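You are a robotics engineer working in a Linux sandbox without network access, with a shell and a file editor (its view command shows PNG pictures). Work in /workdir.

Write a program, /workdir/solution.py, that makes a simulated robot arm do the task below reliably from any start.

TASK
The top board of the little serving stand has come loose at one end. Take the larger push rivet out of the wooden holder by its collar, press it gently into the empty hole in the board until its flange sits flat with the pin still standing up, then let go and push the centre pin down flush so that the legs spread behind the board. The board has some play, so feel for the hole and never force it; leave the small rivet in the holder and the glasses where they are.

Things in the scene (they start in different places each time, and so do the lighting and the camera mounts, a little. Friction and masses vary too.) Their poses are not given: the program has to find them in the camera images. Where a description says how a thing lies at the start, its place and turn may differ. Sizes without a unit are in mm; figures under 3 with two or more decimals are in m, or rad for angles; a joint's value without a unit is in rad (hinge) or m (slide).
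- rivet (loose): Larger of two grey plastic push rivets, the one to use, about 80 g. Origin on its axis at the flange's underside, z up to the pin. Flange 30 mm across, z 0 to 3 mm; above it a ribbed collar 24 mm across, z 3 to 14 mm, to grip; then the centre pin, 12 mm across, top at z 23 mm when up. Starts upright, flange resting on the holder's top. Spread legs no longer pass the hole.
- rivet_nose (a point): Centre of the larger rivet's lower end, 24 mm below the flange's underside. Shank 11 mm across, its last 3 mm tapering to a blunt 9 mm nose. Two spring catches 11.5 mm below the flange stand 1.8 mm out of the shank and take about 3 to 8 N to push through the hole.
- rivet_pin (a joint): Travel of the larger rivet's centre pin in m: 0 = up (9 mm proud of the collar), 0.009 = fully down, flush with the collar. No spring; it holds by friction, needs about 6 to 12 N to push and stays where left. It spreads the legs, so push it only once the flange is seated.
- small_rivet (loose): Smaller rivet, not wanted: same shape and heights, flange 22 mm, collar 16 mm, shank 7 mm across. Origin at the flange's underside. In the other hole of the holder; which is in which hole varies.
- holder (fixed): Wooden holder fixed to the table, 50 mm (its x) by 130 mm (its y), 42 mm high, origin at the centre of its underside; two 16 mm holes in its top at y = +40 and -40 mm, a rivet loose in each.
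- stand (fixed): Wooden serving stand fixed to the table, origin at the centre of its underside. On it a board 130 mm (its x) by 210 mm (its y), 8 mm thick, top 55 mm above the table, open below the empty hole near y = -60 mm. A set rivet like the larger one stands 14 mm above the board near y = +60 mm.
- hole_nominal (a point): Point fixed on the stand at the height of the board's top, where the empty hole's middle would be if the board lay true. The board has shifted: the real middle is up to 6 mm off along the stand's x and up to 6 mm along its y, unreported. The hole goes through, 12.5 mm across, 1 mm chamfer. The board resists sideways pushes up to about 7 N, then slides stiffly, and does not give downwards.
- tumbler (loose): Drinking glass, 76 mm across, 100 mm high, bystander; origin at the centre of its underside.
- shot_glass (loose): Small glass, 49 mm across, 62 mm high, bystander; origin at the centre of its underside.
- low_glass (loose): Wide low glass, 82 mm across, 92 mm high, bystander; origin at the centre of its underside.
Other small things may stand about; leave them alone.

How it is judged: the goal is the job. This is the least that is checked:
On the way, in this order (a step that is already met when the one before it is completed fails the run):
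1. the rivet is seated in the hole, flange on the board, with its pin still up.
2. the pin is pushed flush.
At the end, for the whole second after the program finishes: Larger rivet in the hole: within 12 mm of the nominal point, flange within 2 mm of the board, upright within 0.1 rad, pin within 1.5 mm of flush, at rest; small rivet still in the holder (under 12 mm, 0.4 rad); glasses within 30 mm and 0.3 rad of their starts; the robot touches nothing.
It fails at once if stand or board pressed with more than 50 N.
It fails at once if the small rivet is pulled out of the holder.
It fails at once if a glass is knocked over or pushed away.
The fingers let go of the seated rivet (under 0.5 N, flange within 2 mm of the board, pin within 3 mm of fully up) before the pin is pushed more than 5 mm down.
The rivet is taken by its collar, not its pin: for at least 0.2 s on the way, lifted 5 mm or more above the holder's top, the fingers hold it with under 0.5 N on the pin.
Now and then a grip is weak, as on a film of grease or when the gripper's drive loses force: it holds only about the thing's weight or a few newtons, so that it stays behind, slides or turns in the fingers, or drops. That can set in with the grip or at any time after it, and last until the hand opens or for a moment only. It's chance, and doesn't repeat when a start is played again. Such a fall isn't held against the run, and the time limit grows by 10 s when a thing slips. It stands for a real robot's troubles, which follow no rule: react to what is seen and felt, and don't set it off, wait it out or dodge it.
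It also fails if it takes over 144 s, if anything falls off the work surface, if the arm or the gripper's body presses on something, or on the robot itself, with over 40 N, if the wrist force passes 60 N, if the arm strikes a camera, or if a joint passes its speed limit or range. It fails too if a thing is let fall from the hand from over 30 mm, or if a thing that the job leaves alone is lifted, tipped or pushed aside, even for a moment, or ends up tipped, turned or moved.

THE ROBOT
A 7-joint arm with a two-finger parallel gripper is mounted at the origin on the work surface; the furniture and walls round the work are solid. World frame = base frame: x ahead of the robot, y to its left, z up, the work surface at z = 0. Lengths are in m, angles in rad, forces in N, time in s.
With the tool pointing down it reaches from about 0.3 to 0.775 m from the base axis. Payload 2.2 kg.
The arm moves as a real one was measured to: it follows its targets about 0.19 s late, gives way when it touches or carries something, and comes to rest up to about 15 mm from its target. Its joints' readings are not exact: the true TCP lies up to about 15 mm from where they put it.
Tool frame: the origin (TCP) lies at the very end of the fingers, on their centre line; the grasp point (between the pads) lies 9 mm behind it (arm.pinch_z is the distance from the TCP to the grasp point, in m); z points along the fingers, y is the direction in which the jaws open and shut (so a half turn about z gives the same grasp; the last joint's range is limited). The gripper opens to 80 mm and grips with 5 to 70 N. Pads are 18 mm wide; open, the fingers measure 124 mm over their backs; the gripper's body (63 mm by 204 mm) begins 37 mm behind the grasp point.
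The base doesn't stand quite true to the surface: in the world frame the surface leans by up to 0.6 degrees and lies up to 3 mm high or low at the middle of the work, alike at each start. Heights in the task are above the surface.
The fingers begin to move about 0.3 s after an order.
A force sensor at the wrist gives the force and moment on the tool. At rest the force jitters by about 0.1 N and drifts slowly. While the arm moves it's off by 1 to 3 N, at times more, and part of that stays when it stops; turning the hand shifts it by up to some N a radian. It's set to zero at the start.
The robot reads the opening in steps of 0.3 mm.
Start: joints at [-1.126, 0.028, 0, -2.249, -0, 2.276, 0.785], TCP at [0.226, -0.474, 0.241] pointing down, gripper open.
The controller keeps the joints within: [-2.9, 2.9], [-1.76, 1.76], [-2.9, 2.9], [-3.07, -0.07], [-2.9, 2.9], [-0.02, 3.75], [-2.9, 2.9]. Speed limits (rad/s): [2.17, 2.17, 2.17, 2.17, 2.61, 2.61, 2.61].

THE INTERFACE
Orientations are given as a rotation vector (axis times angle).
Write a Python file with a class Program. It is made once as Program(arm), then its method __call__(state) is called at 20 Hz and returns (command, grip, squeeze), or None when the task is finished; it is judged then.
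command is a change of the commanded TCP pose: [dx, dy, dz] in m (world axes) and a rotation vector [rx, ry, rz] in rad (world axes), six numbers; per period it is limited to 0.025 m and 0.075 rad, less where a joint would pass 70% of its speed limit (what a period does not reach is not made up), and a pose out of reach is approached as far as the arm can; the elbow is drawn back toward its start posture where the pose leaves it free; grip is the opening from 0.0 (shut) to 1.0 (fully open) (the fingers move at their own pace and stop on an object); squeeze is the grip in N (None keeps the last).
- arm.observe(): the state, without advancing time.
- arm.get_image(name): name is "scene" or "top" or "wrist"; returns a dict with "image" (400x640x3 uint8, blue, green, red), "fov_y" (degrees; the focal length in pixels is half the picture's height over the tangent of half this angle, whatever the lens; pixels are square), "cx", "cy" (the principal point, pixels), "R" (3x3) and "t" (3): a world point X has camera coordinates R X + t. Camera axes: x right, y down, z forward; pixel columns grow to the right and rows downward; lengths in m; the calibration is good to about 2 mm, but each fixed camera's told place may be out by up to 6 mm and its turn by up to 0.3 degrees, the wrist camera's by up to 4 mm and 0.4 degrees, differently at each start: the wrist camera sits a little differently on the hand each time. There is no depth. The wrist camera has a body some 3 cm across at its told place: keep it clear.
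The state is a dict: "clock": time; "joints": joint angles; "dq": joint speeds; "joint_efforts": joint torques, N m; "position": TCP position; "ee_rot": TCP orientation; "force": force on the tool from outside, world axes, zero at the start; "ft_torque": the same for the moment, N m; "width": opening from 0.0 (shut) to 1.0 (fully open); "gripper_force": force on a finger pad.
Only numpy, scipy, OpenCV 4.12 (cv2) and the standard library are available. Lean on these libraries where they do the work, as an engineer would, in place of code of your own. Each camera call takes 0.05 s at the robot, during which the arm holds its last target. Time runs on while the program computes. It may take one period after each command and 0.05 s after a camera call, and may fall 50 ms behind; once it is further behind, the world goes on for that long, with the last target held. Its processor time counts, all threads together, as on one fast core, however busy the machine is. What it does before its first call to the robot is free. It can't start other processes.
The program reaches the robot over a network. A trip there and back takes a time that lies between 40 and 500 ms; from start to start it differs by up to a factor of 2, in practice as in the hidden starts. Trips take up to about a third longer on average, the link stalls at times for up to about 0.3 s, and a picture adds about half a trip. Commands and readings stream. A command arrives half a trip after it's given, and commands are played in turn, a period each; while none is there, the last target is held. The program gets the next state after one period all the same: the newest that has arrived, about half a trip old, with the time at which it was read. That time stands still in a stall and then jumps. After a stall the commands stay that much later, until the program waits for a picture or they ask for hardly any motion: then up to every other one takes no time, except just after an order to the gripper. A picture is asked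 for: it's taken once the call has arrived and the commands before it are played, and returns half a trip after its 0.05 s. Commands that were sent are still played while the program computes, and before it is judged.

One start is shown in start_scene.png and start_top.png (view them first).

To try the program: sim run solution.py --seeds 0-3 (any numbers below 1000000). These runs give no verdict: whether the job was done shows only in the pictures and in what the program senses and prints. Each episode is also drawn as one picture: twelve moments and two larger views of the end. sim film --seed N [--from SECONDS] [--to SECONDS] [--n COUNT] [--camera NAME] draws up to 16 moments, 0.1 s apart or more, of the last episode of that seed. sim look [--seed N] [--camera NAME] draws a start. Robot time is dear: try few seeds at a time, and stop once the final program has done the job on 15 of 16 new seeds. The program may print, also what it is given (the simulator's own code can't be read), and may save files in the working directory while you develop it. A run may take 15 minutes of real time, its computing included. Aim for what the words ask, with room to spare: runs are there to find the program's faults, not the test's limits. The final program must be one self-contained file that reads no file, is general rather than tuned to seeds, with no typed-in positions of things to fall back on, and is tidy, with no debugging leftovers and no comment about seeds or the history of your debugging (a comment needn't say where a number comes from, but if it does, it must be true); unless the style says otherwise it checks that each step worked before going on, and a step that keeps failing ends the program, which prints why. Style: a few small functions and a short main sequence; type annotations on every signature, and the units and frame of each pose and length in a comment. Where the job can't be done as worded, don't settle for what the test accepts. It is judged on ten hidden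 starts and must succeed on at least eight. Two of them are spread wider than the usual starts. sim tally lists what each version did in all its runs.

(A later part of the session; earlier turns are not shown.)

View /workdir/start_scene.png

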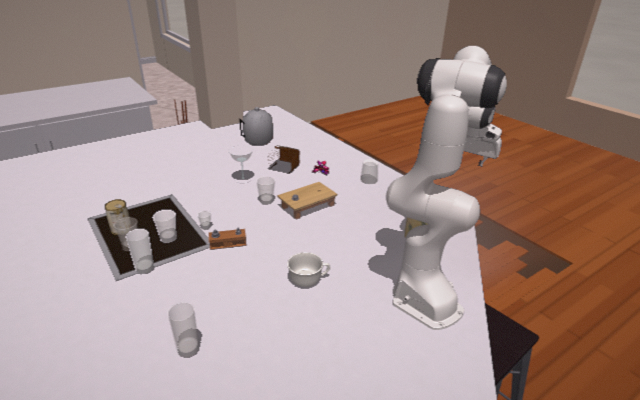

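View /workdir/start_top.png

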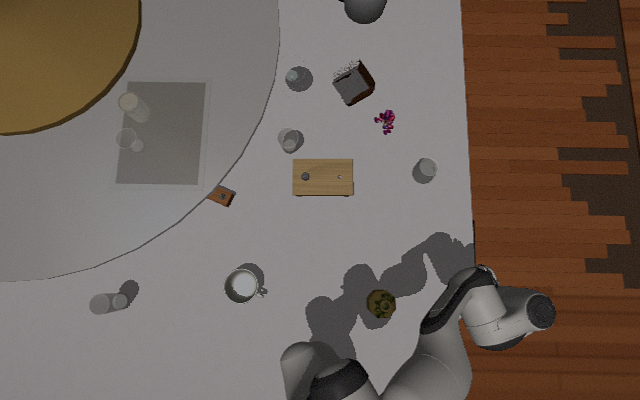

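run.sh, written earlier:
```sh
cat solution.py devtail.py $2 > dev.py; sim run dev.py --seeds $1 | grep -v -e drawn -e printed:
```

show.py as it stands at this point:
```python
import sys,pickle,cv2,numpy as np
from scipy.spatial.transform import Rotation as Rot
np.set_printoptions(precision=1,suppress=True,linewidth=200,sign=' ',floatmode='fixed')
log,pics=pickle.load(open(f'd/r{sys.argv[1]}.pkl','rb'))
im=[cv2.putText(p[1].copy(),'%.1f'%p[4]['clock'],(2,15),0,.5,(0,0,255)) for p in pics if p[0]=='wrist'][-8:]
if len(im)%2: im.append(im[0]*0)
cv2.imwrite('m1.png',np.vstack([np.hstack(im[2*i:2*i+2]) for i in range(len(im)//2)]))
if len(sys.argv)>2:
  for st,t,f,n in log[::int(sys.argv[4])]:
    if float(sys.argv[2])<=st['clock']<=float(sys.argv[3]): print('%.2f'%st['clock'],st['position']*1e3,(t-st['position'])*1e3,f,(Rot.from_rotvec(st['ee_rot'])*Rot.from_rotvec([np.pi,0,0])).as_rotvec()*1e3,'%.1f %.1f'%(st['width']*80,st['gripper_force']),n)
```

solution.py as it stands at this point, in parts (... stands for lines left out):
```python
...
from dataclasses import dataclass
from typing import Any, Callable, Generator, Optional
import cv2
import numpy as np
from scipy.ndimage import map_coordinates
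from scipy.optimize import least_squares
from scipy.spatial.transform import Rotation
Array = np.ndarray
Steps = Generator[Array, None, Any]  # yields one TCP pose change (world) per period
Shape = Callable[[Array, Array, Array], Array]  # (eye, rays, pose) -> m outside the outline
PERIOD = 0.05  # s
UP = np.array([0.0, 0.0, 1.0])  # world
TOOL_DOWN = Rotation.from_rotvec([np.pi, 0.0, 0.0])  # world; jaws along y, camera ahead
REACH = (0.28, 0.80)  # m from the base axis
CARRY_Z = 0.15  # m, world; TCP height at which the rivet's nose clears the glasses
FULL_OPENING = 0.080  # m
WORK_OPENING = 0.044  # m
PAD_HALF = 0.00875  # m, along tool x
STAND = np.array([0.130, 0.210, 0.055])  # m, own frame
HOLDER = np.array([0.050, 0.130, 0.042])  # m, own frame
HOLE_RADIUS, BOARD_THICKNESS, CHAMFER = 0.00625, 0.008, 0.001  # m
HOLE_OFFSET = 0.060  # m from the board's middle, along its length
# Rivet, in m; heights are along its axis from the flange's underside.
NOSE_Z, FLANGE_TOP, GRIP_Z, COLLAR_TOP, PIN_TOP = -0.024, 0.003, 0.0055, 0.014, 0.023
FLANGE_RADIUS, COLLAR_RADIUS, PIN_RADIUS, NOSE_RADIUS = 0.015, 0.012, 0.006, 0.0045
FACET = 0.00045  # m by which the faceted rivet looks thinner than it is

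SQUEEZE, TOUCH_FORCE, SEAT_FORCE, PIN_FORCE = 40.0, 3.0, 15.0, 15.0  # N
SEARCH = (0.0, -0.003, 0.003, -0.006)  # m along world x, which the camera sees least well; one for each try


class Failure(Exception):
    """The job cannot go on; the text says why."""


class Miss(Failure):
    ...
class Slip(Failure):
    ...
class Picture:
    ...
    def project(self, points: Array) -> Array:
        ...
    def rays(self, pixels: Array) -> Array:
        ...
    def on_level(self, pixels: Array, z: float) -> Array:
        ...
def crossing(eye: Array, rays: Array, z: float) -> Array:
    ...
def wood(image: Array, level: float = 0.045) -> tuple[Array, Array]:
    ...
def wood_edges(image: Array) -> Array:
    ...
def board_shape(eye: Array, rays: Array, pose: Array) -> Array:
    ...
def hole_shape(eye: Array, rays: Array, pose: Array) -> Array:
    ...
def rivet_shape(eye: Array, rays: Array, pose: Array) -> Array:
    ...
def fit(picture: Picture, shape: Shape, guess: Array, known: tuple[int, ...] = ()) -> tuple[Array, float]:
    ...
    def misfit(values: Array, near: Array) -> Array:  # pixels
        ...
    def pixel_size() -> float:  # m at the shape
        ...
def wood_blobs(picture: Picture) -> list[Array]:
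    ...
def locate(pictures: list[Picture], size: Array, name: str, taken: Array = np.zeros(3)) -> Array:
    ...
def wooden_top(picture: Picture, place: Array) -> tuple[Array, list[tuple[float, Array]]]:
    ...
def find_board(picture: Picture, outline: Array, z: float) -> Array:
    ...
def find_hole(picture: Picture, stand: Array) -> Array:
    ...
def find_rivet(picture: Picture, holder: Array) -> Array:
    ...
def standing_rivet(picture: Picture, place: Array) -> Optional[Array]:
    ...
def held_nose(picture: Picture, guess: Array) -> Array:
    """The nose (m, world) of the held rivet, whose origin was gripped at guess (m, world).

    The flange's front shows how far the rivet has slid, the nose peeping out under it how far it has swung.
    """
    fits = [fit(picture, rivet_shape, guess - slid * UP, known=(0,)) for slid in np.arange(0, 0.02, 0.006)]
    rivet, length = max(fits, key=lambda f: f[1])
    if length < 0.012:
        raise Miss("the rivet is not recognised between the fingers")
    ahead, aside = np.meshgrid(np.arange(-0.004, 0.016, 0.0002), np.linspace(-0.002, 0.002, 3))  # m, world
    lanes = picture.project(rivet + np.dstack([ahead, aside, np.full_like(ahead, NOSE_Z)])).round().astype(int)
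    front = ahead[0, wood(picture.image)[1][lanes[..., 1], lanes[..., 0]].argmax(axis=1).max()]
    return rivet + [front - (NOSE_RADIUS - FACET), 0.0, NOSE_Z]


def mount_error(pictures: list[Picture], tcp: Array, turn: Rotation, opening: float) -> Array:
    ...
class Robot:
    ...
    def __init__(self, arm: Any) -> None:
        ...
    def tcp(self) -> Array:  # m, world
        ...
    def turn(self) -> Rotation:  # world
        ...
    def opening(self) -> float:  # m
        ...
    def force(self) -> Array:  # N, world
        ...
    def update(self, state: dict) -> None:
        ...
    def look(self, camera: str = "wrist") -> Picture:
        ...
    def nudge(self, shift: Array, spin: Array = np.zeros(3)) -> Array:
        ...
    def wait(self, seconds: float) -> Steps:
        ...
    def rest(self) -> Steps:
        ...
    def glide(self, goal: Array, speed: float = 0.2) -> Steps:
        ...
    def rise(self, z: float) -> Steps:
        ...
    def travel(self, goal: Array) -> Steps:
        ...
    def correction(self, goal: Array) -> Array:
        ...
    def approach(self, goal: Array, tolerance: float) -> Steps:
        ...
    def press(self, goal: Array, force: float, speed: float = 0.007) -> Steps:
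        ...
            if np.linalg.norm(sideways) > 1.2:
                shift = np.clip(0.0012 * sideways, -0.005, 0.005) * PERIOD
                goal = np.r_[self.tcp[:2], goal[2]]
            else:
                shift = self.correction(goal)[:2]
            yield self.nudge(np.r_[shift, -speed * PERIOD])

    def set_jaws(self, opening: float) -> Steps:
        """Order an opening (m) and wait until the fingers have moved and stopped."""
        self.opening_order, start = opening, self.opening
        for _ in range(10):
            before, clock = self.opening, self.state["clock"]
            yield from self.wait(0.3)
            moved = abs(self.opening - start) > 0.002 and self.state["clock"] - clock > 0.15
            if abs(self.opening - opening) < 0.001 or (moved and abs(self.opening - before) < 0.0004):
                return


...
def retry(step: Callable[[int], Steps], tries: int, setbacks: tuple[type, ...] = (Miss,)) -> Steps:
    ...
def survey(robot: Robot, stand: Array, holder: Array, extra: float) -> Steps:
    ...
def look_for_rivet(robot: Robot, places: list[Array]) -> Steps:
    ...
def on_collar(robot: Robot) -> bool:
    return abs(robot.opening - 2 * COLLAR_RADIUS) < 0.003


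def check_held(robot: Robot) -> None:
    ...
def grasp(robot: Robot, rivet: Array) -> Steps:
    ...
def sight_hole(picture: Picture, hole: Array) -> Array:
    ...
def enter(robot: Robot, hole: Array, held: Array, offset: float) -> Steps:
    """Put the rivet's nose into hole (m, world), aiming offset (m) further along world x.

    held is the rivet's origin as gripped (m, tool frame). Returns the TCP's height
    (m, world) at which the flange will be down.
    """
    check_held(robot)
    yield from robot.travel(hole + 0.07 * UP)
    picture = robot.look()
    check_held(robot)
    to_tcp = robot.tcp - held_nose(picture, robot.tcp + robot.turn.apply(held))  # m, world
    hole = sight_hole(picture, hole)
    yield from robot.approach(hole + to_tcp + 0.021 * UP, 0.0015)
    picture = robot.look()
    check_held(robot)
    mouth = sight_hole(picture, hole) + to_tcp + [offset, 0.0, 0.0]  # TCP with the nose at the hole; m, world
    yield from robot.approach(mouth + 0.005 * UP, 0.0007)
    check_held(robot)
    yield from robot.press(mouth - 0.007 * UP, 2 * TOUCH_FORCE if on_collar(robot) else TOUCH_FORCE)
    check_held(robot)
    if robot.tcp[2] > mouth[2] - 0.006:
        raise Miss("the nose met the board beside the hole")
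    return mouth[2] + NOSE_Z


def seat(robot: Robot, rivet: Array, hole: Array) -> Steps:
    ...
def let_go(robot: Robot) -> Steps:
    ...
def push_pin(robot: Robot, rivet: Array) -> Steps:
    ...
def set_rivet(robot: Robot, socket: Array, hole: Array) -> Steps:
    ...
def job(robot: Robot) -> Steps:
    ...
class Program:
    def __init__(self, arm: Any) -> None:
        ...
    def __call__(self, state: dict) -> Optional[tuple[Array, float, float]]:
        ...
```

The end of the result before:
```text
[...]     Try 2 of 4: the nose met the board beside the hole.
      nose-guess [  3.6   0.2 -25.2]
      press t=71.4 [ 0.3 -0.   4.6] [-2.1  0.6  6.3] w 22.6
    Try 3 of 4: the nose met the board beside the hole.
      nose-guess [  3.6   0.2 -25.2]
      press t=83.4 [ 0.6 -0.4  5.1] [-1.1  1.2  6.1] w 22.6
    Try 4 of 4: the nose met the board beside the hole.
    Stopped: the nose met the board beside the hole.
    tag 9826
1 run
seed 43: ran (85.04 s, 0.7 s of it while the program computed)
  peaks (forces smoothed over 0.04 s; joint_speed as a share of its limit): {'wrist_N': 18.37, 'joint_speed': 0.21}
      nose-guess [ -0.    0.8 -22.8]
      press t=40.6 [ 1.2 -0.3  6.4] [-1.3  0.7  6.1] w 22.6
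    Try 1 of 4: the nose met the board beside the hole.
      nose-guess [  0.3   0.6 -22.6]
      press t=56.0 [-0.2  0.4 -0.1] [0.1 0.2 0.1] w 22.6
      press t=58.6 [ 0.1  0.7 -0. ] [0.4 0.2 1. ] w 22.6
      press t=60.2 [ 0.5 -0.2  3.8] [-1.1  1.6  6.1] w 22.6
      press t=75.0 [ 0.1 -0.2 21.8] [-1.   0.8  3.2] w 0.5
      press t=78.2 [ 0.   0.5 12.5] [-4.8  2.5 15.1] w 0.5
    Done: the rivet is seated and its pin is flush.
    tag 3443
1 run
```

```bash
cd /workdir; python3 show.py 9826 33 42 6; python3 - <<'E'
import pickle,cv2,numpy as np
p=pickle.load(open('d/r9826.pkl','rb'))[1]
q=pickle.load(open('d/r3603.pkl','rb'))[1]
z=lambda x:cv2.resize(cv2.convertScaleAbs(x[1][190:400,205:365],alpha=1.4),None,fx=2,fy=2)
cv2.imwrite('m1.png',np.vstack([np.hstack([z(p[i]) for i in (6,7,9,-1)]),np.hstack([z(q[i]) for i in (6,7,8,-1)])]))
E
```

View /workdir/m1.png

```text
33.10 [ 543.3 -145.1  117.8] [ 5.0 -1.6 -9.2] [ 0.1 -0.1 -0.1] [ 4.6 12.5 -3.2] 22.6 40.0 seat/retry/enter/approach/wait
33.43 [ 543.3 -144.2  109.9] [ 5.1 -2.5 -1.3] [ 0.1 -0.0 -0.2] [ 6.0 13.6 -2.1] 22.6 40.0 seat/retry/enter/approach/wait
34.42 [ 543.9 -144.6  109.8] [ 4.4 -2.5 -1.3] [ 0.1  0.0 -0.1] [ 8.8 11.7 -1.2] 22.6 40.0 seat/retry/enter/approach/glide
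34.70 [ 544.0 -144.5  109.8] [ 4.5 -2.8 -8.2] [ 0.1  0.1 -0.0] [ 8.8 11.7 -1.0] 22.6 40.0 seat/retry/enter/approach/glide
35.01 [ 544.0 -144.5  109.8] [  4.7  -3.2 -15.8] [ 0.2  0.1 -0.1] [ 8.8 11.7 -0.8] 22.6 40.0 seat/retry/enter/approach/glide
35.32 [ 544.0 -144.7  106.9] [  4.7  -3.0 -14.2] [ 0.2  0.0 -0.0] [ 8.7 11.4 -0.2] 22.6 40.0 seat/retry/enter/approach/wait
35.61 [ 543.6 -145.0   98.2] [ 5.1 -2.7 -5.4] [-0.2 -0.1 -0.3] [  8.3  12.0   0.0] 22.6 40.0 seat/retry/enter/approach/wait
35.92 [ 543.6 -145.2   93.7] [ 5.1 -2.3 -0.5] [ 0.5 -0.2 -0.3] [  8.4  13.2   0.9] 22.6 40.0 seat/retry/enter/approach
36.22 [ 544.1 -145.4   94.0] [ 4.2 -1.8 -1.6] [-0.1 -0.1  0.1] [  8.4  12.3   1.9] 22.6 40.0 seat/retry/enter/_p/press
36.52 [ 544.2 -145.4   94.1] [ 4.0 -1.5 -3.8] [-0.2  0.0 -0.1] [  8.5  12.1   3.0] 22.6 40.0 seat/retry/enter/_p/press
36.82 [ 544.3 -145.2   94.1] [ 3.6 -1.6 -5.9] [-0.1  0.0 -0.1] [  8.6  12.0   4.2] 22.6 40.0 seat/retry/enter/_p/press
37.10 [ 544.2 -144.9   93.2] [ 3.6 -1.8 -7.1] [-0.1 -0.0 -0.0] [  8.8  12.4   5.2] 22.6 40.0 seat/retry/enter/_p/press
37.42 [ 544.1 -144.8   90.7] [ 3.7 -2.0 -6.7] [-0.3  0.0  0.2] [  8.8  12.6   6.0] 22.6 40.0 seat/retry/enter/_p/press
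37.68 [ 544.0 -144.9   89.0] [ 3.9 -1.8 -7.0] [-0.2 -0.2  0.1] [  8.8  12.7   6.4] 22.6 40.0 seat/retry/enter/_p/press
38.02 [ 543.8 -144.9   86.6] [ 4.0 -1.8 -6.8] [ 0.0 -0.1  0.1] [  8.7  12.7   6.9] 22.6 40.0 seat/retry/enter/_p/press
38.32 [ 543.9 -144.9   85.9] [ 3.9 -1.8 -8.2] [-0.2  0.3  1.4] [  8.6  12.1   7.2] 22.6 40.0 seat/retry/enter/_p/press
38.62 [ 544.0 -144.9   85.8] [  3.7  -1.8 -10.2] [-0.5  0.3  2.0] [  8.5  11.6   7.6] 22.6 40.0 seat/retry/enter/_p/press
38.92 [ 544.1 -144.9   85.7] [  3.4  -1.8 -12.2] [-0.9  0.4  3.4] [  8.5  11.0   8.0] 22.6 40.0 seat/retry/enter/_p/press
39.19 [ 544.3 -144.9   85.6] [  2.8  -1.6 -14.2] [-1.4  0.5  4.7] [  8.4  10.5   8.2] 22.6 40.0 seat/retry/enter/_p/press
39.52 [ 544.4 -144.9   85.6] [  2.1  -1.4 -16.3] [-1.8  0.7  5.9] [ 8.3  9.9  8.2] 22.6 40.0 seat/retry/enter/_p/press
39.77 [ 544.5 -144.9   85.5] [ -0.4  -0.5 -10.6] [-2.3  0.7  7.2] [ 8.2  9.5  8.1] 22.6 40.0 seat/retry/enter/travel/rise/glide
40.12 [ 544.6 -144.9   85.4] [-4.4  1.0 -1.4] [-2.9  0.9  8.6] [ 8.1  8.9  8.0] 22.6 40.0 seat/retry/enter/travel/rise/glide
40.42 [ 544.7 -144.9   85.4] [-5.1  1.3  2.3] [-3.1  1.0  9.2] [ 7.9  8.6  8.0] 22.6 40.0 seat/retry/enter/travel/rise/glide
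40.73 [ 544.8 -144.9   85.6] [-5.2  1.3 17.5] [-2.6  0.6  7.2] [ 7.5  8.4  7.9] 22.6 40.0 seat/retry/enter/travel/rise/glide
41.01 [ 544.0 -144.8   85.7] [-4.5  1.2 39.2] [-1.2 -0.0  3.7] [ 7.3  9.2  7.8] 22.6 40.0 seat/retry/enter/travel/rise/glide
41.33 [ 544.6 -144.5   86.9] [-5.1  0.9 53.5] [-0.2  0.0  0.1] [ 7.0  7.1  8.3] 22.6 40.0 seat/retry/enter/travel/rise/glide
41.62 [ 548.7 -145.0  101.1] [-7.3  0.1 41.4] [-0.0  0.1 -0.4] [  3.1 -10.6   8.9] 22.6 40.0 seat/retry/enter/travel/glide
41.89 [ 549.4 -144.9  121.7] [-2.5 -3.8 20.8] [-0.0 -0.3 -0.2] [  3.7 -13.3   9.1] 22.6 40.0 seat/retry/enter/travel/glide
```

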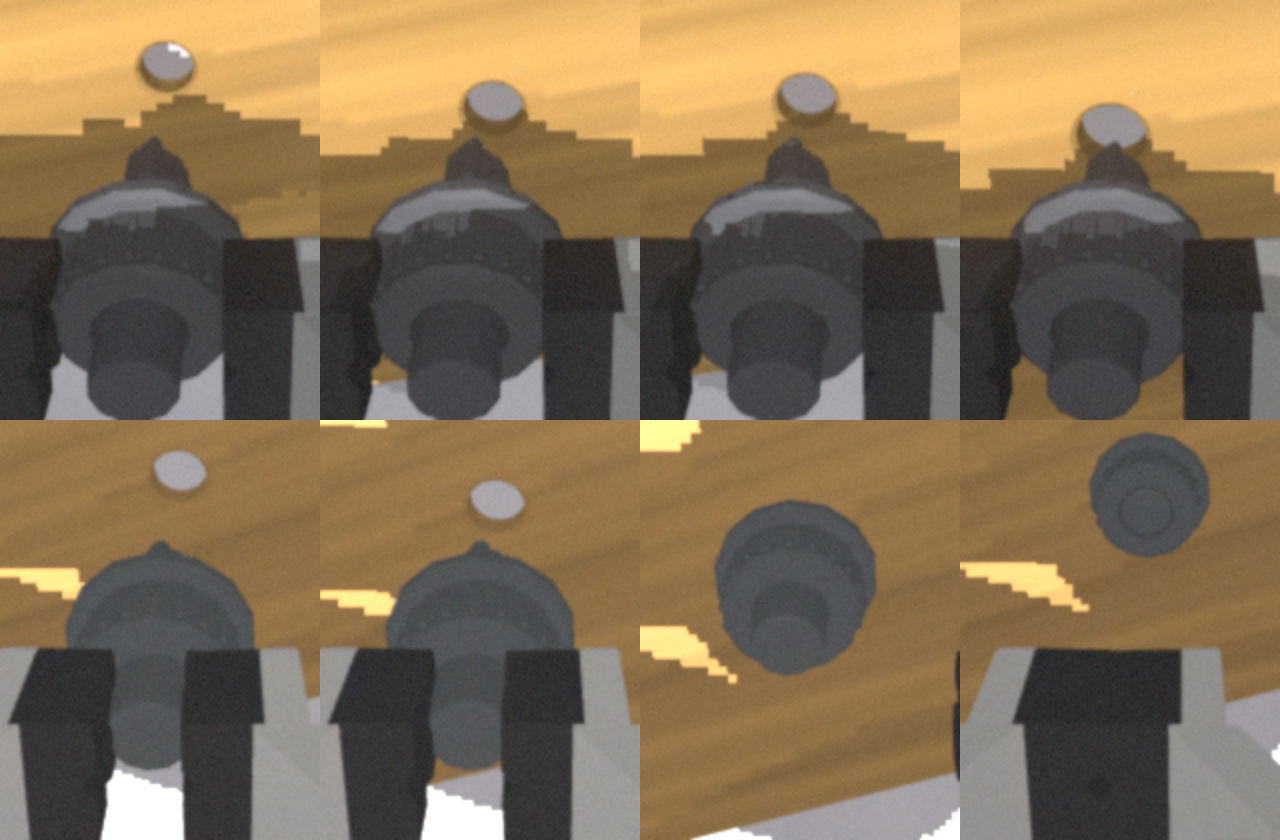

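```bash
cd /workdir; python3 - <<'E'
s=open('solution.py').read()
def rep(a,b):
    global s
    assert s.count(a)==1,a
    s=s.replace(a,b)
rep("    def set_jaws(",'''    def circle(self, z: float) -> Steps:
        """Resting lightly on something, lean round in growing circles until the TCP sinks below z (m, world)."""
        yield from self.glide(self.target + 0.003 * UP)
        middle, radius = self.target, 0.0  # m, world
        for angle in np.arange(0, 8 * np.pi, np.pi * PERIOD):
            if self.tcp[2] < z:
                break
            radius += (0.002 if np.linalg.norm(self.force[:2]) < SIDE_FORCE else -0.004) * PERIOD
            radius = np.clip(radius, 0.0, 0.009)
            yield self.nudge(middle + radius * np.array([np.cos(angle), np.sin(angle), 0.0]) - self.target)
        yield from self.glide(np.r_[self.tcp[:2], middle[2]], 0.05)

    def set_jaws(''')
rep("SQUEEZE, TOUCH_FORCE, SEAT_FORCE, PIN_FORCE = 40.0, 3.0, 15.0, 15.0","SQUEEZE, TOUCH_FORCE, SIDE_FORCE, SEAT_FORCE, PIN_FORCE = 50.0, 3.0, 4.0, 15.0, 15.0")
rep("return abs(robot.opening - 2 * COLLAR_RADIUS) < 0.003","return -0.005 < robot.opening - 2 * COLLAR_RADIUS < 0.002  # m; the pads give a little")
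rep("np.linspace(-0.002, 0.002, 3)","np.linspace(-0.0025, 0.0025, 11)")
rep('''    yield from robot.press(mouth - 0.007 * UP, 2 * TOUCH_FORCE if on_collar(robot) else TOUCH_FORCE)
    check_held(robot)
    if robot.tcp[2] > mouth[2] - 0.006:
''','''    yield from robot.press(mouth - 0.007 * UP, 1.5 * TOUCH_FORCE)
    check_held(robot)
    inside = mouth[2] - 0.006  # m, world
    if robot.tcp[2] > inside:
        yield from robot.circle(inside)
    if robot.tcp[2] > inside:
''')
rep("SEARCH = (0.0, -0.003, 0.003, -0.006)","SEARCH = (0.0, -0.004, 0.004, -0.008)")
open('solution.py','w').write(s)
E
cat > f_miss.py <<'E'

SEARCH=(-.003,)+SEARCH[:3]
E
cat > f_missy.py <<'E'

_hn2=held_nose; _c={'n':0}
def held_nose(p,g):
    _c['n']+=1
    return _hn2(p,g)+([0,.0032,0] if _c['n']==1 else 0)
E
bash run.sh 42 f_turn.py; bash run.sh 43 f_miss.py;  bash run.sh 44 f_missy.py; python3 show.py 9826 36 52 6
```

```text
seed 42: ran (68.52 s, 0.62 s of it while the program computed)
  peaks (forces smoothed over 0.04 s; joint_speed as a share of its limit): {'wrist_N': 20.78, 'joint_speed': 0.19}
      nose-guess [  3.6   0.1 -25.1]
      press t=38.9 [-0.5  0.2 -0.4] [0.  0.3 0.2] w 22.4
      press t=41.8 [ 1.   1.2 -0.8] [0.6 0.6 1.2] w 22.4
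      press t=42.9 [ 0.8 -0.   6. ] [-0.3  1.   6.1] w 22.4
      press t=58.6 [ 0.1 -0.2 20.7] [-1.   0.2  3.1] w 0.5
      press t=62.2 [ 0.6  0.4 11.3] [-4.7  1.5 15.1] w 0.5
    Done: the rivet is seated and its pin is flush.
    tag 9826
1 run
seed 43: ran (82.31 s, 0.36 s of it while the program computed)
  peaks (forces smoothed over 0.04 s; joint_speed as a share of its limit): {'wrist_N': 19.54, 'joint_speed': 0.21}
      nose-guess [ -0.    0.8 -22.8]
      press t=46.3 [-1.3  0.7  6.2] [-1.3  0.7  4.8] w 22.6
      press t=53.7 [ 1.   1.2 -0.8] [ 1.4 -0.6  0.5] w 22.6
      press t=55.1 [0.5 0.2 3.8] [-0.2  0.4  6.1] w 22.6
      press t=72.1 [ 0.2 -0.3 21.8] [-0.7  0.3  3.2] w 0.5
      press t=75.5 [ 0.4  0.1 12.4] [-4.3  2.5 15. ] w 0.5
    Done: the rivet is seated and its pin is flush.
    tag 3443
1 run
seed 44: ran (98.87 s, 0.5 s of it while the program computed)
  peaks (forces smoothed over 0.04 s; joint_speed as a share of its limit): {'wrist_N': 20.06, 'joint_speed': 0.22}
      nose-guess [ -0.    0.5 -22.4]
      press t=40.6 [0.2 0.2 6.9] [-1.3  1.1  4.7] w 22.6
    Try 1 of 4: the nose met the board beside the hole.
      nose-guess [  0.1   0.3 -22.3]
      press t=61.5 [0.2 0.1 6.9] [-1.2  0.8  4.6] w 22.6
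      press t=70.7 [ 0.7 -0.3 -0.4] [ 1.6 -1.   0.6] w 22.6
      press t=71.9 [0.4 0.1 3.9] [-0.   0.4  6.1] w 22.6
      press t=88.3 [-0.3  0.1 22.3] [-1.   0.2  3.1] w 0.5
      press t=92.1 [ 0.6 -0.  12.9] [-3.9  2.8 15.2] w 0.5
    Done: the rivet is seated and its pin is flush.
    tag 0557
1 run
36.02 [ 542.6 -145.3   93.7] [ 3.9 -1.9 -0.7] [ 0.0  0.0  0.0] [  8.4  13.2   0.8] 22.4 50.0 seat/retry/enter/_p/press
36.29 [ 542.6 -145.3   93.7] [ 3.9 -1.6 -2.8] [-0.1 -0.1  0.2] [  8.5  13.1   1.7] 22.4 50.0 seat/retry/enter/_p/press
36.62 [ 542.6 -145.2   93.7] [ 3.9 -1.4 -4.9] [-0.1  0.2  0.1] [  8.7  13.2   2.9] 22.4 50.0 seat/retry/enter/_p/press
36.91 [ 542.8 -145.0   93.5] [ 3.7 -1.7 -6.8] [-0.0 -0.0 -0.0] [  8.8  12.7   4.0] 22.4 50.0 seat/retry/enter/_p/press
37.23 [ 542.8 -144.7   91.5] [ 3.6 -1.9 -6.8] [-0.2  0.0  0.0] [  8.8  12.6   5.1] 22.4 50.0 seat/retry/enter/_p/press
37.52 [ 542.6 -144.7   89.3] [ 3.7 -2.0 -6.8] [-0.3  0.1  0.0] [  8.7  12.7   5.7] 22.4 50.0 seat/retry/enter/_p/press
37.78 [ 542.5 -144.8   87.5] [ 3.9 -1.9 -7.1] [-0.2 -0.1  0.1] [  8.7  12.7   6.1] 22.4 50.0 seat/retry/enter/_p/press
38.11 [ 542.4 -144.8   85.2] [ 4.2 -1.9 -6.9] [-0.0  0.1  0.2] [  8.7  12.9   6.5] 22.4 50.0 seat/retry/enter/_p/press
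38.42 [ 542.3 -144.8   83.6] [ 4.5 -1.9 -7.4] [-0.2  0.2  0.1] [  8.6  12.8   6.9] 22.4 50.0 seat/retry/enter/_p/press
38.72 [ 542.2 -144.6   81.9] [ 5.0 -2.2 -7.8] [ 0.1  0.2  0.3] [  8.8  13.1   7.4] 22.4 50.0 seat/retry/enter/_p/press
39.01 [ 542.1 -144.4   79.7] [ 5.1 -2.4 -7.7] [-0.3  0.1  0.3] [  8.7  12.8   7.8] 22.4 50.0 seat/_p/press
39.28 [ 542.1 -144.3   77.9] [ 5.2 -2.8 -8.0] [-0.1  0.2  0.1] [  8.7  12.7   8.3] 22.4 50.0 seat/_p/press
39.60 [ 542.3 -144.2   75.9] [ 4.8 -3.0 -8.0] [-0.1  0.1  0.3] [  8.7  12.6   8.6] 22.4 50.0 seat/_p/press
39.92 [ 542.6 -144.3   75.3] [ 4.1 -3.0 -9.6] [-0.4  0.3  1.6] [  8.6  12.0   8.6] 22.4 50.0 seat/_p/press
40.21 [ 542.7 -144.3   75.0] [  3.7  -2.9 -11.4] [-1.0  0.8  2.6] [  8.6  11.4   8.6] 22.4 50.0 seat/_p/press
40.50 [ 542.8 -144.3   74.8] [  3.2  -2.6 -13.3] [-1.2  0.9  3.9] [  8.6  10.9   8.7] 22.4 50.0 seat/_p/press
40.82 [ 542.9 -144.3   74.6] [  2.5  -2.3 -15.2] [-1.6  1.0  5.0] [  8.6  10.4   8.7] 22.4 50.0 seat/_p/press
41.08 [ 543.0 -144.3   74.5] [  1.7  -1.9 -17.2] [-2.2  1.2  6.3] [  8.5  10.0   8.6] 22.4 50.0 seat/_p/press
41.41 [ 543.0 -144.0   73.1] [  0.9  -1.8 -17.9] [-1.7  1.1  4.7] [ 8.4  9.8  8.6] 22.4 50.0 seat/_p/press
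41.73 [ 543.0 -143.5   66.3] [  0.7  -2.3 -13.2] [ 0.3  0.9  1.6] [ 7.6  7.8  8.9] 22.4 50.0 seat/_p/press
42.02 [ 543.7 -143.3   63.8] [ -0.6  -2.6 -12.2] [ 0.1  0.6  3.6] [ 6.6  4.4  8.7] 22.4 50.0 seat/_p/press
42.32 [ 543.7 -143.3   63.8] [ -0.9  -2.6 -13.7] [ 0.0  0.7  4.3] [ 6.5  4.5  8.6] 22.4 50.0 seat/_p/press
42.60 [ 543.8 -143.3   63.7] [ -1.3  -2.6 -15.0] [-0.2  0.8  5.1] [ 6.4  4.0  8.4] 22.4 50.0 seat/_p/press
42.92 [ 543.9 -143.3   63.5] [ -1.8  -2.6 -16.1] [-0.3  1.0  6.1] [ 6.3  3.5  8.4] 22.4 50.0 let_go/rest/wait
43.22 [ 544.0 -143.4   63.4] [ -1.9  -2.6 -16.0] [-0.6  1.2  7.0] [ 6.2  2.9  8.3] 22.4 50.0 let_go/rest/wait
43.52 [ 544.1 -143.4   63.3] [ -2.0  -2.5 -15.9] [-0.8  1.4  8.1] [ 6.0  2.4  8.2] 22.4 50.0 let_go/rest/wait
43.82 [ 544.1 -143.4   63.2] [ -1.7  -2.1 -13.3] [-0.8  1.5  8.3] [ 6.0  2.2  8.2] 22.4 50.0 let_go/glide
44.12 [ 544.1 -143.4   63.2] [-0.8 -0.9 -6.0] [-0.9  1.3  8.3] [ 6.0  2.2  8.2] 22.4 50.0 let_go/glide
44.42 [ 544.1 -143.4   63.2] [-0.1 -0.1 -0.4] [-1.0  1.2  8.3] [ 5.8  2.2  8.2] 22.4 50.0 let_go/glide
44.72 [ 544.2 -143.4   63.3] [-0.1 -0.0 -0.1] [-1.3  0.6  7.5] [ 5.3  2.2  8.1] 22.4 50.0 let_go/set_jaws/wait
45.02 [ 544.3 -143.5   63.6] [-0.3  0.1 -0.4] [-1.8  0.1  4.9] [ 4.6  1.8  8.0] 22.4 50.0 let_go/set_jaws/wait
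45.33 [ 544.3 -143.5   63.7] [-0.3  0.1 -0.4] [-1.9  0.2  4.4] [ 4.5  1.8  8.0] 22.4 50.0 let_go/set_jaws/wait
45.62 [ 544.4 -143.2   63.6] [-0.3 -0.2 -0.4] [-0.3  0.0  0.8] [ 4.7  1.7  8.3] 43.0 0.0 let_go/set_jaws/wait
45.90 [ 544.4 -143.2   63.6] [-1.9  0.3 -0.2] [-0.3  0.1  0.6] [ 4.7  1.7  8.3] 44.0 0.0 look_for_rivet/travel/rise/glide
46.17 [ 544.4 -143.2   63.6] [-4.8  1.3  0.0] [-0.2 -0.0  0.8] [ 4.7  1.7  8.3] 44.0 0.0 look_for_rivet/travel/rise/glide
46.52 [ 544.4 -143.2   63.6] [-4.8  1.3  8.0] [-0.2  0.1  0.6] [ 4.7  1.7  8.3] 44.0 0.0 look_for_rivet/travel/rise/glide
46.83 [ 543.8 -142.9   63.2] [-4.2  1.0 28.1] [-0.1  0.1  0.9] [ 5.1  3.0  8.1] 44.0 0.0 look_for_rivet/travel/rise/glide
47.10 [ 543.9 -142.9   63.6] [-4.3  0.9 48.2] [-0.1 -0.2  0.5] [ 5.0  2.4  8.2] 44.0 0.0 look_for_rivet/travel/rise/glide
47.41 [ 548.5 -143.8   77.5] [-8.9  1.8 44.8] [ 0.1  0.3  0.4] [  1.4 -13.6   8.5] 44.0 0.0 look_for_rivet/travel/rise/glide
47.73 [ 549.8 -143.7  101.6] [-6.9  0.9 20.9] [-0.1 -0.1  0.8] [  2.5 -15.8   8.6] 44.0 0.0 look_for_rivet/travel/glide
47.96 [ 549.4 -143.4  114.7] [-5.0  0.2  5.3] [-0.1  0.1  0.9] [  3.0 -17.0   8.8] 44.0 0.0 look_for_rivet/travel/glide
48.31 [ 548.9 -143.2  118.7] [ -4.5   0.0 -10.0] [-0.2  0.4  0.6] [  2.9 -17.7   8.9] 44.0 0.0 look_for_rivet/travel/glide
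48.62 [ 548.9 -143.2  118.7] [ -4.5   0.0 -11.2] [-0.2  0.3  0.6] [  2.9 -17.7   9.0] 44.0 0.0 look_for_rivet/travel/rest/wait
48.91 [ 547.5 -142.9  115.1] [-3.1 -0.3 -7.5] [-0.3  0.0  1.1] [  4.5 -11.4   8.8] 44.0 0.0 look_for_rivet/travel/rest/wait
49.21 [ 545.3 -142.4  109.3] [-0.9 -0.8 -1.8] [-0.3  0.0  0.7] [ 6.9 -1.5  8.7] 44.0 0.0 look_for_rivet/travel/rest
50.29 [ 545.3 -142.3  109.3] [-0.9 -0.9 -1.7] [-0.3  0.2  1.0] [ 7.0 -1.4  8.7] 44.0 0.0 push_pin/set_jaws/wait
50.58 [ 545.3 -142.4  109.3] [-0.9 -0.8 -1.7] [-0.1  0.3  1.1] [ 6.9 -1.4  8.7] 44.0 0.0 push_pin/set_jaws/wait
50.88 [ 545.3 -142.4  109.3] [-0.9 -0.8 -1.7] [-0.1  0.2  1.0] [ 6.9 -1.4  8.7] 44.0 0.0 push_pin/set_jaws/wait
51.20 [ 545.3 -142.4  109.3] [-0.9 -0.8 -1.7] [-0.1  0.3  1.0] [ 6.9 -1.4  8.7] 25.1 0.0 push_pin/set_jaws/wait
51.51 [ 545.3 -142.3  109.3] [-0.9 -0.8 -1.7] [-0.2  0.1  1.0] [ 6.9 -1.4  8.7] 0.5 0.0 push_pin/set_jaws/wait
51.79 [ 545.3 -142.3  109.3] [-0.9 -0.9 -2.2] [ 0.0  0.0 -0.1] [ 7.0 -1.4  8.7] 0.5 0.0 push_pin/approach/glide
```

```bash
cd /workdir; python3 show.py 0557 40 50 6 | cut -c1-110; python3 show.py 0557 61 70 6| cut -c1-110; cat > ph.py <<'E'
import pickle,sys,itertools
log,_=pickle.load(open(f'd/r{sys.argv[1]}.pkl','rb'))
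print(' | '.join(f"{k.replace('look_for_rivet','lfr').replace('seat/retry/','')} {len(list(g))*.05:.1f}" for k,g in itertools.groupby(log,lambda l:l[3].replace('/glide','').replace('/wait','').replace('/rest','').replace('/_p',''))))
E
python3 ph.py 0557; python3 show.py 0557 26 39 8| cut -c1-110
```

```text
40.10 [ 579.8 -294.5   84.0] [  5.1  -4.2 -12.3] [-0.8  0.8  2.7] [ 10.0  11.1   9.7] 22.6 50.0 seat/retry/ent
40.41 [ 579.9 -294.5   83.9] [  4.6  -3.9 -14.3] [-1.1  0.8  4.0] [ 10.1  10.9   9.6] 22.6 50.0 seat/retry/ent
40.69 [ 580.0 -294.5   83.8] [  4.3  -3.8 -13.5] [-1.6  1.1  5.3] [  9.9  10.6   9.5] 22.6 50.0 seat/retry/ent
41.01 [ 580.1 -294.5   83.8] [  4.4  -3.8 -11.9] [-1.9  1.1  6.4] [  9.7  10.2   9.4] 22.6 50.0 seat/retry/ent
41.32 [ 580.2 -294.5   83.7] [  4.5  -3.1 -11.8] [-2.0  1.3  7.3] [ 9.5  9.9  9.3] 22.6 50.0 seat/retry/enter/
41.59 [ 580.2 -294.5   83.7] [  3.5  -2.6 -11.9] [-2.1  1.3  7.0] [ 9.4  9.9  9.3] 22.6 50.0 seat/retry/enter/
41.88 [ 580.3 -294.5   83.7] [  2.1  -3.5 -11.9] [-2.1  1.1  6.7] [  9.1  10.0   9.3] 22.6 50.0 seat/retry/ent
42.22 [ 580.3 -294.5   83.7] [  2.2  -5.7 -11.9] [-2.1  0.9  6.7] [  8.7  10.2   9.1] 22.6 50.0 seat/retry/ent
42.46 [ 580.3 -294.5   83.7] [  4.6  -7.0 -11.9] [-2.1  1.2  6.6] [  8.8  10.2   9.0] 22.6 50.0 seat/retry/ent
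42.78 [ 580.2 -294.7   83.7] [  7.6  -5.3 -11.9] [-1.5  1.7  6.6] [ 9.4  9.7  8.4] 22.6 50.0 seat/retry/enter/
43.08 [ 580.3 -295.5   83.8] [  8.0  -0.8 -12.0] [-0.8  1.5  5.5] [ 9.1  7.9  7.2] 22.6 50.0 seat/retry/enter/
43.42 [ 581.9 -296.7   83.9] [  3.2   3.4 -12.0] [-1.6  1.0  5.7] [ 7.6  5.7  7.1] 22.6 50.0 seat/retry/enter/
43.72 [ 583.2 -297.0   83.9] [ -2.8   2.6 -12.0] [-2.1  0.2  5.8] [ 6.0  4.8  8.5] 22.6 50.0 seat/retry/enter/
43.99 [ 583.3 -296.7   83.9] [ -5.1  -2.6 -12.0] [-1.5 -0.8  5.5] [ 5.0  5.3  8.0] 22.6 50.0 seat/retry/enter/
44.29 [ 583.3 -296.7   83.8] [ -2.0  -7.7 -12.0] [-1.6 -0.8  5.7] [ 4.8  5.4  7.8] 22.6 50.0 seat/retry/enter/
44.62 [ 583.1 -297.0   83.7] [  4.6  -7.9 -11.9] [-1.5  1.3  7.6] [ 4.6  5.1  7.4] 22.6 50.0 seat/retry/enter/
44.91 [ 582.8 -297.7   83.7] [  9.5  -1.8 -11.9] [-0.5  2.5  7.6] [ 4.9  4.8  6.0] 22.6 50.0 seat/retry/enter/
45.22 [ 582.8 -299.6   83.9] [  7.6   7.4 -12.0] [-0.4  1.7  5.2] [ 4.2  3.3  3.4] 22.6 50.0 seat/retry/enter/
45.52 [ 585.8 -300.7   83.9] [ -2.9  11.3 -12.0] [-1.9  0.4  5.8] [ 2.5 -0.4  3.9] 22.6 50.0 seat/retry/enter/
45.80 [ 587.7 -299.4   83.9] [-11.4   5.2 -12.1] [-1.6 -0.8  5.5] [ 2.8 -2.2  6.8] 22.6 50.0 seat/retry/enter/
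46.08 [ 588.9 -297.0   83.9] [-12.5  -5.4 -12.0] [-1.1 -1.3  6.0] [ 3.9 -2.6  7.0] 22.6 50.0 seat/retry/enter/
46.39 [ 588.4 -296.9   83.7] [ -5.5 -10.3 -11.9] [-0.2 -1.4  8.4] [ 1.7 -6.3  6.8] 22.6 50.0 seat/retry/enter/
46.70 [ 587.6 -297.2   83.8] [  3.1  -7.5 -11.9] [ 1.5  1.4  7.8] [ 0.2 -9.0  5.8] 22.6 50.0 seat/retry/enter/
47.01 [ 586.2 -300.0   83.8] [  7.0   3.1 -11.9] [ 1.0  1.9  7.2] [ 0.2 -9.2  1.0] 22.6 50.0 seat/retry/enter/
47.32 [ 586.6 -301.8   83.9] [  1.8  11.5 -12.1] [-0.9  1.6  5.8] [ -0.6 -10.6  -1.1] 22.6 50.0 seat/retry/ent
47.53 [ 588.5 -302.5   83.9] [ -8.3  12.2 -12.1] [-2.0  0.7  6.2] [ -1.6 -13.0  -0.7] 22.6 50.0 seat/retry/ent
47.90 [ 590.6 -299.7   83.9] [-15.1   2.8 -12.1] [-1.1 -1.4  6.0] [ -1.8 -13.7   4.7] 22.6 50.0 seat/retry/ent
48.20 [ 591.3 -297.8   83.8] [-13.3  -6.9 -11.9] [-0.8 -2.0  8.1] [ -1.8 -13.2   7.0] 22.6 50.0 seat/retry/ent
48.51 [ 589.9 -297.4   83.8] [ -4.1  -9.8 -11.9] [ 1.4 -0.9  7.6] [ -2.0 -13.3   6.7] 22.6 50.0 seat/retry/ent
48.77 [ 589.2 -298.2   83.8] [  3.2  -4.2 -11.9] [ 1.5  1.9  7.9] [ -2.1 -13.5   5.1] 22.6 50.0 seat/retry/ent
49.12 [ 587.6 -301.6   83.9] [  3.9   1.7 -12.0] [ 0.9  2.0  6.8] [ -2.3 -13.8  -0.4] 22.6 50.0 seat/retry/ent
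49.42 [ 588.6 -302.3   84.0] [ -0.4   2.2 -12.1] [-1.1  1.4  6.0] [ -3.0 -15.2  -0.7] 22.6 50.0 seat/retry/ent
49.72 [ 589.7 -302.3   84.0] [-3.2  2.2 -6.8] [-2.2  0.0  6.2] [ -3.2 -16.5  -0.1] 22.6 50.0 seat/retry/enter/
50.00 [ 589.7 -302.3   84.0] [-5.3  2.2 -0.2] [-2.4 -0.2  6.1] [ -3.2 -16.5  -0.1] 22.6 50.0 seat/retry/enter/
61.06 [ 575.7 -291.2   83.9] [  0.8   0.8 -12.3] [-0.8  0.5  2.8] [ 12.1   8.8   4.3] 22.6 50.0 seat/retry/ent
61.38 [ 575.8 -291.2   83.8] [  0.6   0.8 -14.3] [-1.0  0.7  4.0] [ 11.8   8.3   4.4] 22.6 50.0 seat/retry/ent
61.67 [ 575.9 -291.2   83.7] [  0.4   0.9 -13.4] [-1.3  0.9  5.3] [ 11.6   7.9   4.5] 22.6 50.0 seat/retry/ent
61.96 [ 576.0 -291.2   83.6] [  0.5   0.9 -11.8] [-1.6  1.1  6.3] [ 11.4   7.5   4.6] 22.6 50.0 seat/retry/ent
62.06 [ 576.1 -291.2   83.6] [  0.6   1.6 -11.8] [-1.6  1.0  6.6] [ 11.3   7.2   4.6] 22.6 50.0 seat/retry/ent
62.58 [ 576.1 -291.2   83.6] [ -0.5   2.1 -11.8] [-1.8  1.0  7.2] [ 11.0   6.8   4.7] 22.6 50.0 seat/retry/ent
62.87 [ 576.1 -291.2   83.6] [ -1.8   1.2 -11.8] [-1.8  0.7  7.2] [ 11.0   6.8   4.7] 22.6 50.0 seat/retry/ent
63.18 [ 576.2 -291.2   83.6] [ -1.7  -1.0 -11.8] [-1.9  0.6  7.2] [ 11.0   6.7   4.8] 22.6 50.0 seat/retry/ent
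63.48 [ 576.2 -291.2   83.5] [  0.6  -2.3 -11.7] [-2.0  0.7  7.3] [ 11.0   6.7   4.8] 22.6 50.0 seat/retry/ent
63.76 [ 576.2 -291.2   83.5] [  3.5  -0.9 -11.7] [-1.9  0.8  7.3] [ 10.9   6.6   4.8] 22.6 50.0 seat/retry/ent
64.08 [ 576.2 -291.2   83.5] [  4.0   2.9 -11.7] [-1.9  0.9  7.5] [ 10.9   6.6   4.8] 22.6 50.0 seat/retry/ent
64.38 [ 576.2 -291.2   83.5] [  0.9   5.8 -11.7] [-1.9  0.9  7.5] [ 10.9   6.6   4.8] 22.6 50.0 seat/retry/ent
64.65 [ 576.2 -291.1   83.5] [ -3.9   4.7 -11.7] [-2.0  0.3  7.4] [ 10.9   6.6   4.9] 22.6 50.0 seat/retry/ent
64.98 [ 577.0 -290.4   83.6] [ -6.8  -0.9 -11.8] [-1.8 -0.8  5.7] [ 10.1   5.0   6.4] 22.6 50.0 seat/retry/ent
65.22 [ 577.5 -290.0   83.4] [ -4.3  -6.4 -11.6] [-1.4 -0.5  7.2] [ 9.0  2.9  7.2] 22.6 50.0 seat/retry/enter/
65.50 [ 577.4 -290.0   83.3] [  2.2  -6.9 -11.5] [-1.6  0.0  8.8] [ 8.1  1.3  7.2] 22.6 50.0 seat/retry/enter/
65.88 [ 577.2 -290.3   83.3] [  7.0  -1.3 -11.6] [-1.0  2.2  9.0] [ 7.8  0.9  6.7] 22.6 50.0 seat/retry/enter/
66.18 [ 577.2 -290.6   83.5] [  5.1   6.4 -11.7] [-0.9  2.2  7.3] [ 7.6  0.5  6.2] 22.6 50.0 seat/retry/enter/
66.46 [ 578.1 -291.3   83.6] [ -3.3   9.9 -11.8] [-1.3  1.2  6.0] [ 6.9 -0.8  6.0] 22.6 50.0 seat/retry/enter/
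66.78 [ 579.8 -289.5   78.2] [-11.6   3.3  -6.4] [ 0.7 -2.0  1.4] [ 8.0  1.2  8.1] 22.6 50.0 seat/retry/enter/
67.08 [ 580.0 -289.5   76.1] [-6.6  1.8 -4.3] [ 0.5 -2.7  0.9] [ 7.0  0.4  6.8] 22.6 50.0 seat/retry/enter/cir
67.35 [ 579.4 -289.4   74.1] [ 0.4 -0.1 -2.4] [ 1.9 -2.8  1.2] [ 4.0 -5.0  6.5] 22.6 50.0 seat/retry/enter/cir
67.65 [ 579.0 -289.5   73.3] [ 1.8 -0.6 -3.2] [ 3.0 -1.7  1.3] [ 2.4 -7.5  6.1] 22.6 50.0 seat/_p/press
67.90 [ 579.1 -289.6   73.4] [ 2.8 -1.0 -5.4] [ 2.8 -1.3  0.6] [ 2.3 -7.7  6.1] 22.6 50.0 seat/_p/press
68.23 [ 579.3 -289.7   73.5] [ 3.3 -1.2 -7.7] [ 1.9 -0.5 -0.4] [ 2.0 -8.1  6.2] 22.6 50.0 seat/_p/press
68.58 [ 579.7 -289.8   73.1] [ 3.3 -1.1 -9.3] [ 0.9 -0.2  0.9] [ 2.1 -8.1  6.2] 22.6 50.0 seat/_p/press
68.87 [ 579.9 -290.0   72.7] [  2.7  -0.9 -11.1] [-0.1  0.4  2.2] [ 2.1 -8.1  6.2] 22.6 50.0 seat/_p/press
69.15 [ 580.1 -290.1   72.5] [  2.2  -0.6 -12.9] [-0.6  0.9  3.6] [ 2.0 -8.1  6.2] 22.6 50.0 seat/_p/press
69.47 [ 580.2 -290.0   72.3] [  1.8  -0.5 -14.8] [-0.7  1.0  4.7] [ 2.1 -8.0  6.2] 22.6 50.0 seat/_p/press
69.74 [ 580.2 -290.0   72.2] [  1.8  -0.5 -16.8] [-0.6  0.8  5.4] [ 2.2 -7.9  6.2] 22.6 50.0 seat/_p/press
travel 9.1 | lfr/travel 2.7 | seat/grasp/approach 4.8 | seat/grasp/set_jaws 1.5 | seat/rise 2.5 | seat 1.1 | enter/travel 5.5 | enter/approach 3.9 | enter/press 2.8 | enter/circle 8.9 | enter/travel/rise 1.9 | enter/travel 2.0 | enter/approach 3.7 | enter/press 2.9 | enter/circle 6.0 | seat/press 4.5 | let_go 1.7 | let_go/set_jaws 1.2 | lfr/travel/rise 1.8 | lfr/travel 2.0 | push_pin/set_jaws 1.5 | push_pin/approach 5.3 | push_pin/press 6.1 | push_pin 0.7 |  3.7
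26.23 [ 458.0  350.3  144.1] [-9.0 -2.4  5.9] [ 0.0  0.1 -0.7] [ -2.7 -17.2  -5.9] 22.6 50.0 seat/rest/wait
26.62 [ 457.3  349.8  144.1] [-8.3 -2.2  5.9] [ 0.2  0.3 -0.9] [ -3.4 -16.3  -5.8] 22.6 50.0 seat/retry/enter/
27.03 [ 457.3  349.8  144.1] [ -3.7 -25.1   5.9] [ 0.4  0.3 -0.9] [ -3.4 -16.2  -5.8] 22.6 50.0 seat/retry/ent
27.44 [ 457.4  348.9  143.8] [  7.7 -81.2   6.2] [ 0.3  0.4 -0.9] [ -4.0 -15.6  -5.2] 22.6 50.0 seat/retry/ent
27.77 [ 460.6  331.1  143.0] [  21.5 -148.1    7.0] [-0.1  1.1 -1.0] [-12.1 -10.4  -3.9] 22.6 50.0 seat/retry/
28.20 [ 473.1  268.3  143.8] [  29.7 -187.9    6.2] [ 0.1  0.9 -1.0] [-24.8   7.0  -5.7] 22.6 50.0 seat/retry/
28.64 [ 491.9  171.0  144.6] [  32.8 -199.3    5.4] [ 0.6  0.6 -1.4] [-25.7  14.4  -6.9] 22.6 50.0 seat/retry/
29.04 [ 510.2   65.2  145.9] [  35.2 -196.2    4.1] [ 0.1  0.7 -1.0] [-22.4  17.5  -7.8] 22.6 50.0 seat/retry/
29.44 [522.4 -42.7 151.6] [  40.0 -172.8   -1.6] [ 0.5  0.5 -0.7] [-14.5   3.5  -8.0] 22.6 50.0 seat/retry/ent
29.83 [ 541.4 -139.9  152.8] [  32.5 -132.7   -2.8] [ 0.4  0.2 -0.4] [-19.4 -14.6  -7.3] 22.6 50.0 seat/retry/
30.22 [ 556.4 -219.9  152.9] [ 22.1 -75.7  -2.9] [-0.2  0.4 -1.1] [-25.3  -9.6  -7.6] 22.6 50.0 seat/retry/ent
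30.62 [ 568.5 -275.6  151.8] [ 10.1 -20.2 -15.1] [ 0.4  0.0 -1.2] [-28.0  -5.2  -7.0] 22.6 50.0 seat/retry/ent
31.03 [ 575.8 -295.4  149.8] [  2.7  -0.5 -23.5] [ 0.2 -0.1 -0.9] [-21.5  -8.0  -9.1] 22.6 50.0 seat/retry/ent
31.44 [ 574.5 -291.9  136.2] [  4.1  -3.9 -10.0] [ 0.4  0.3 -0.8] [-3.5  4.9 -8.1] 22.6 50.0 seat/retry/enter/
31.82 [ 574.0 -291.1  126.6] [ 4.6 -4.7 -0.4] [ 0.2  0.3 -1.3] [ 8.5 11.9 -9.2] 22.6 50.0 seat/retry/enter/tra
33.17 [ 574.6 -291.9  126.7] [ 4.2 -4.1 -1.5] [-0.0  0.0  0.1] [ 11.4   9.9   4.3] 22.6 50.0 seat/retry/enter/
33.60 [ 574.7 -291.8  126.7] [  6.4  -6.0 -12.3] [ 0.0  0.1  0.2] [ 11.4   9.9   4.4] 22.6 50.0 seat/retry/ent
34.02 [ 574.7 -292.0  125.7] [  8.4  -7.5 -21.0] [-0.1  0.0  0.3] [ 11.6   9.5   6.7] 22.6 50.0 seat/retry/ent
34.42 [ 576.0 -293.6  114.0] [ 7.2 -5.9 -9.8] [ 0.1 -0.2  0.1] [ 11.5   9.8   8.8] 22.6 50.0 seat/retry/enter/
34.81 [ 578.0 -295.2  105.6] [ 5.1 -4.2 -1.1] [-0.1  0.1 -0.1] [ 11.6  10.9  10.0] 22.6 50.0 seat/retry/enter/
35.98 [ 578.9 -295.2  105.7] [ 4.2 -3.8 -1.7] [-0.0  0.0 -0.1] [ 11.1  10.2  10.0] 22.6 50.0 seat/retry/enter/
36.41 [ 578.9 -295.2  105.7] [  4.8  -3.4 -11.1] [ 0.2  0.1  0.1] [ 11.1  10.2   9.9] 22.6 50.0 seat/retry/ent
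36.76 [ 578.9 -295.1  105.5] [  5.3  -3.1 -17.8] [ 0.1  0.1  0.1] [ 11.1  10.4  10.0] 22.6 50.0 seat/retry/ent
37.22 [ 579.0 -294.3   94.8] [ 5.2 -3.9 -7.2] [ 0.1  0.1 -0.1] [ 10.7  10.7  10.0] 22.6 50.0 seat/retry/enter/
37.58 [ 579.2 -294.0   89.3] [ 5.1 -4.5 -0.9] [ 0.1 -0.1 -0.2] [ 10.8  11.7  10.0] 22.6 50.0 seat/retry/enter/
38.00 [ 579.6 -294.3   89.6] [ 4.6 -4.2 -3.2] [ 0.1  0.1 -0.0] [ 10.4  10.9   9.9] 22.6 50.0 seat/retry/enter/
38.41 [ 579.9 -294.6   89.9] [ 4.2 -3.9 -6.3] [ 0.1 -0.1 -0.1] [ 10.0  10.2   9.9] 22.6 50.0 seat/retry/enter/
38.82 [ 579.5 -294.6   88.4] [ 4.8 -3.8 -7.7] [ 0.1 -0.0 -0.0] [ 10.5  11.3   9.9] 22.6 50.0 seat/retry/enter/
```

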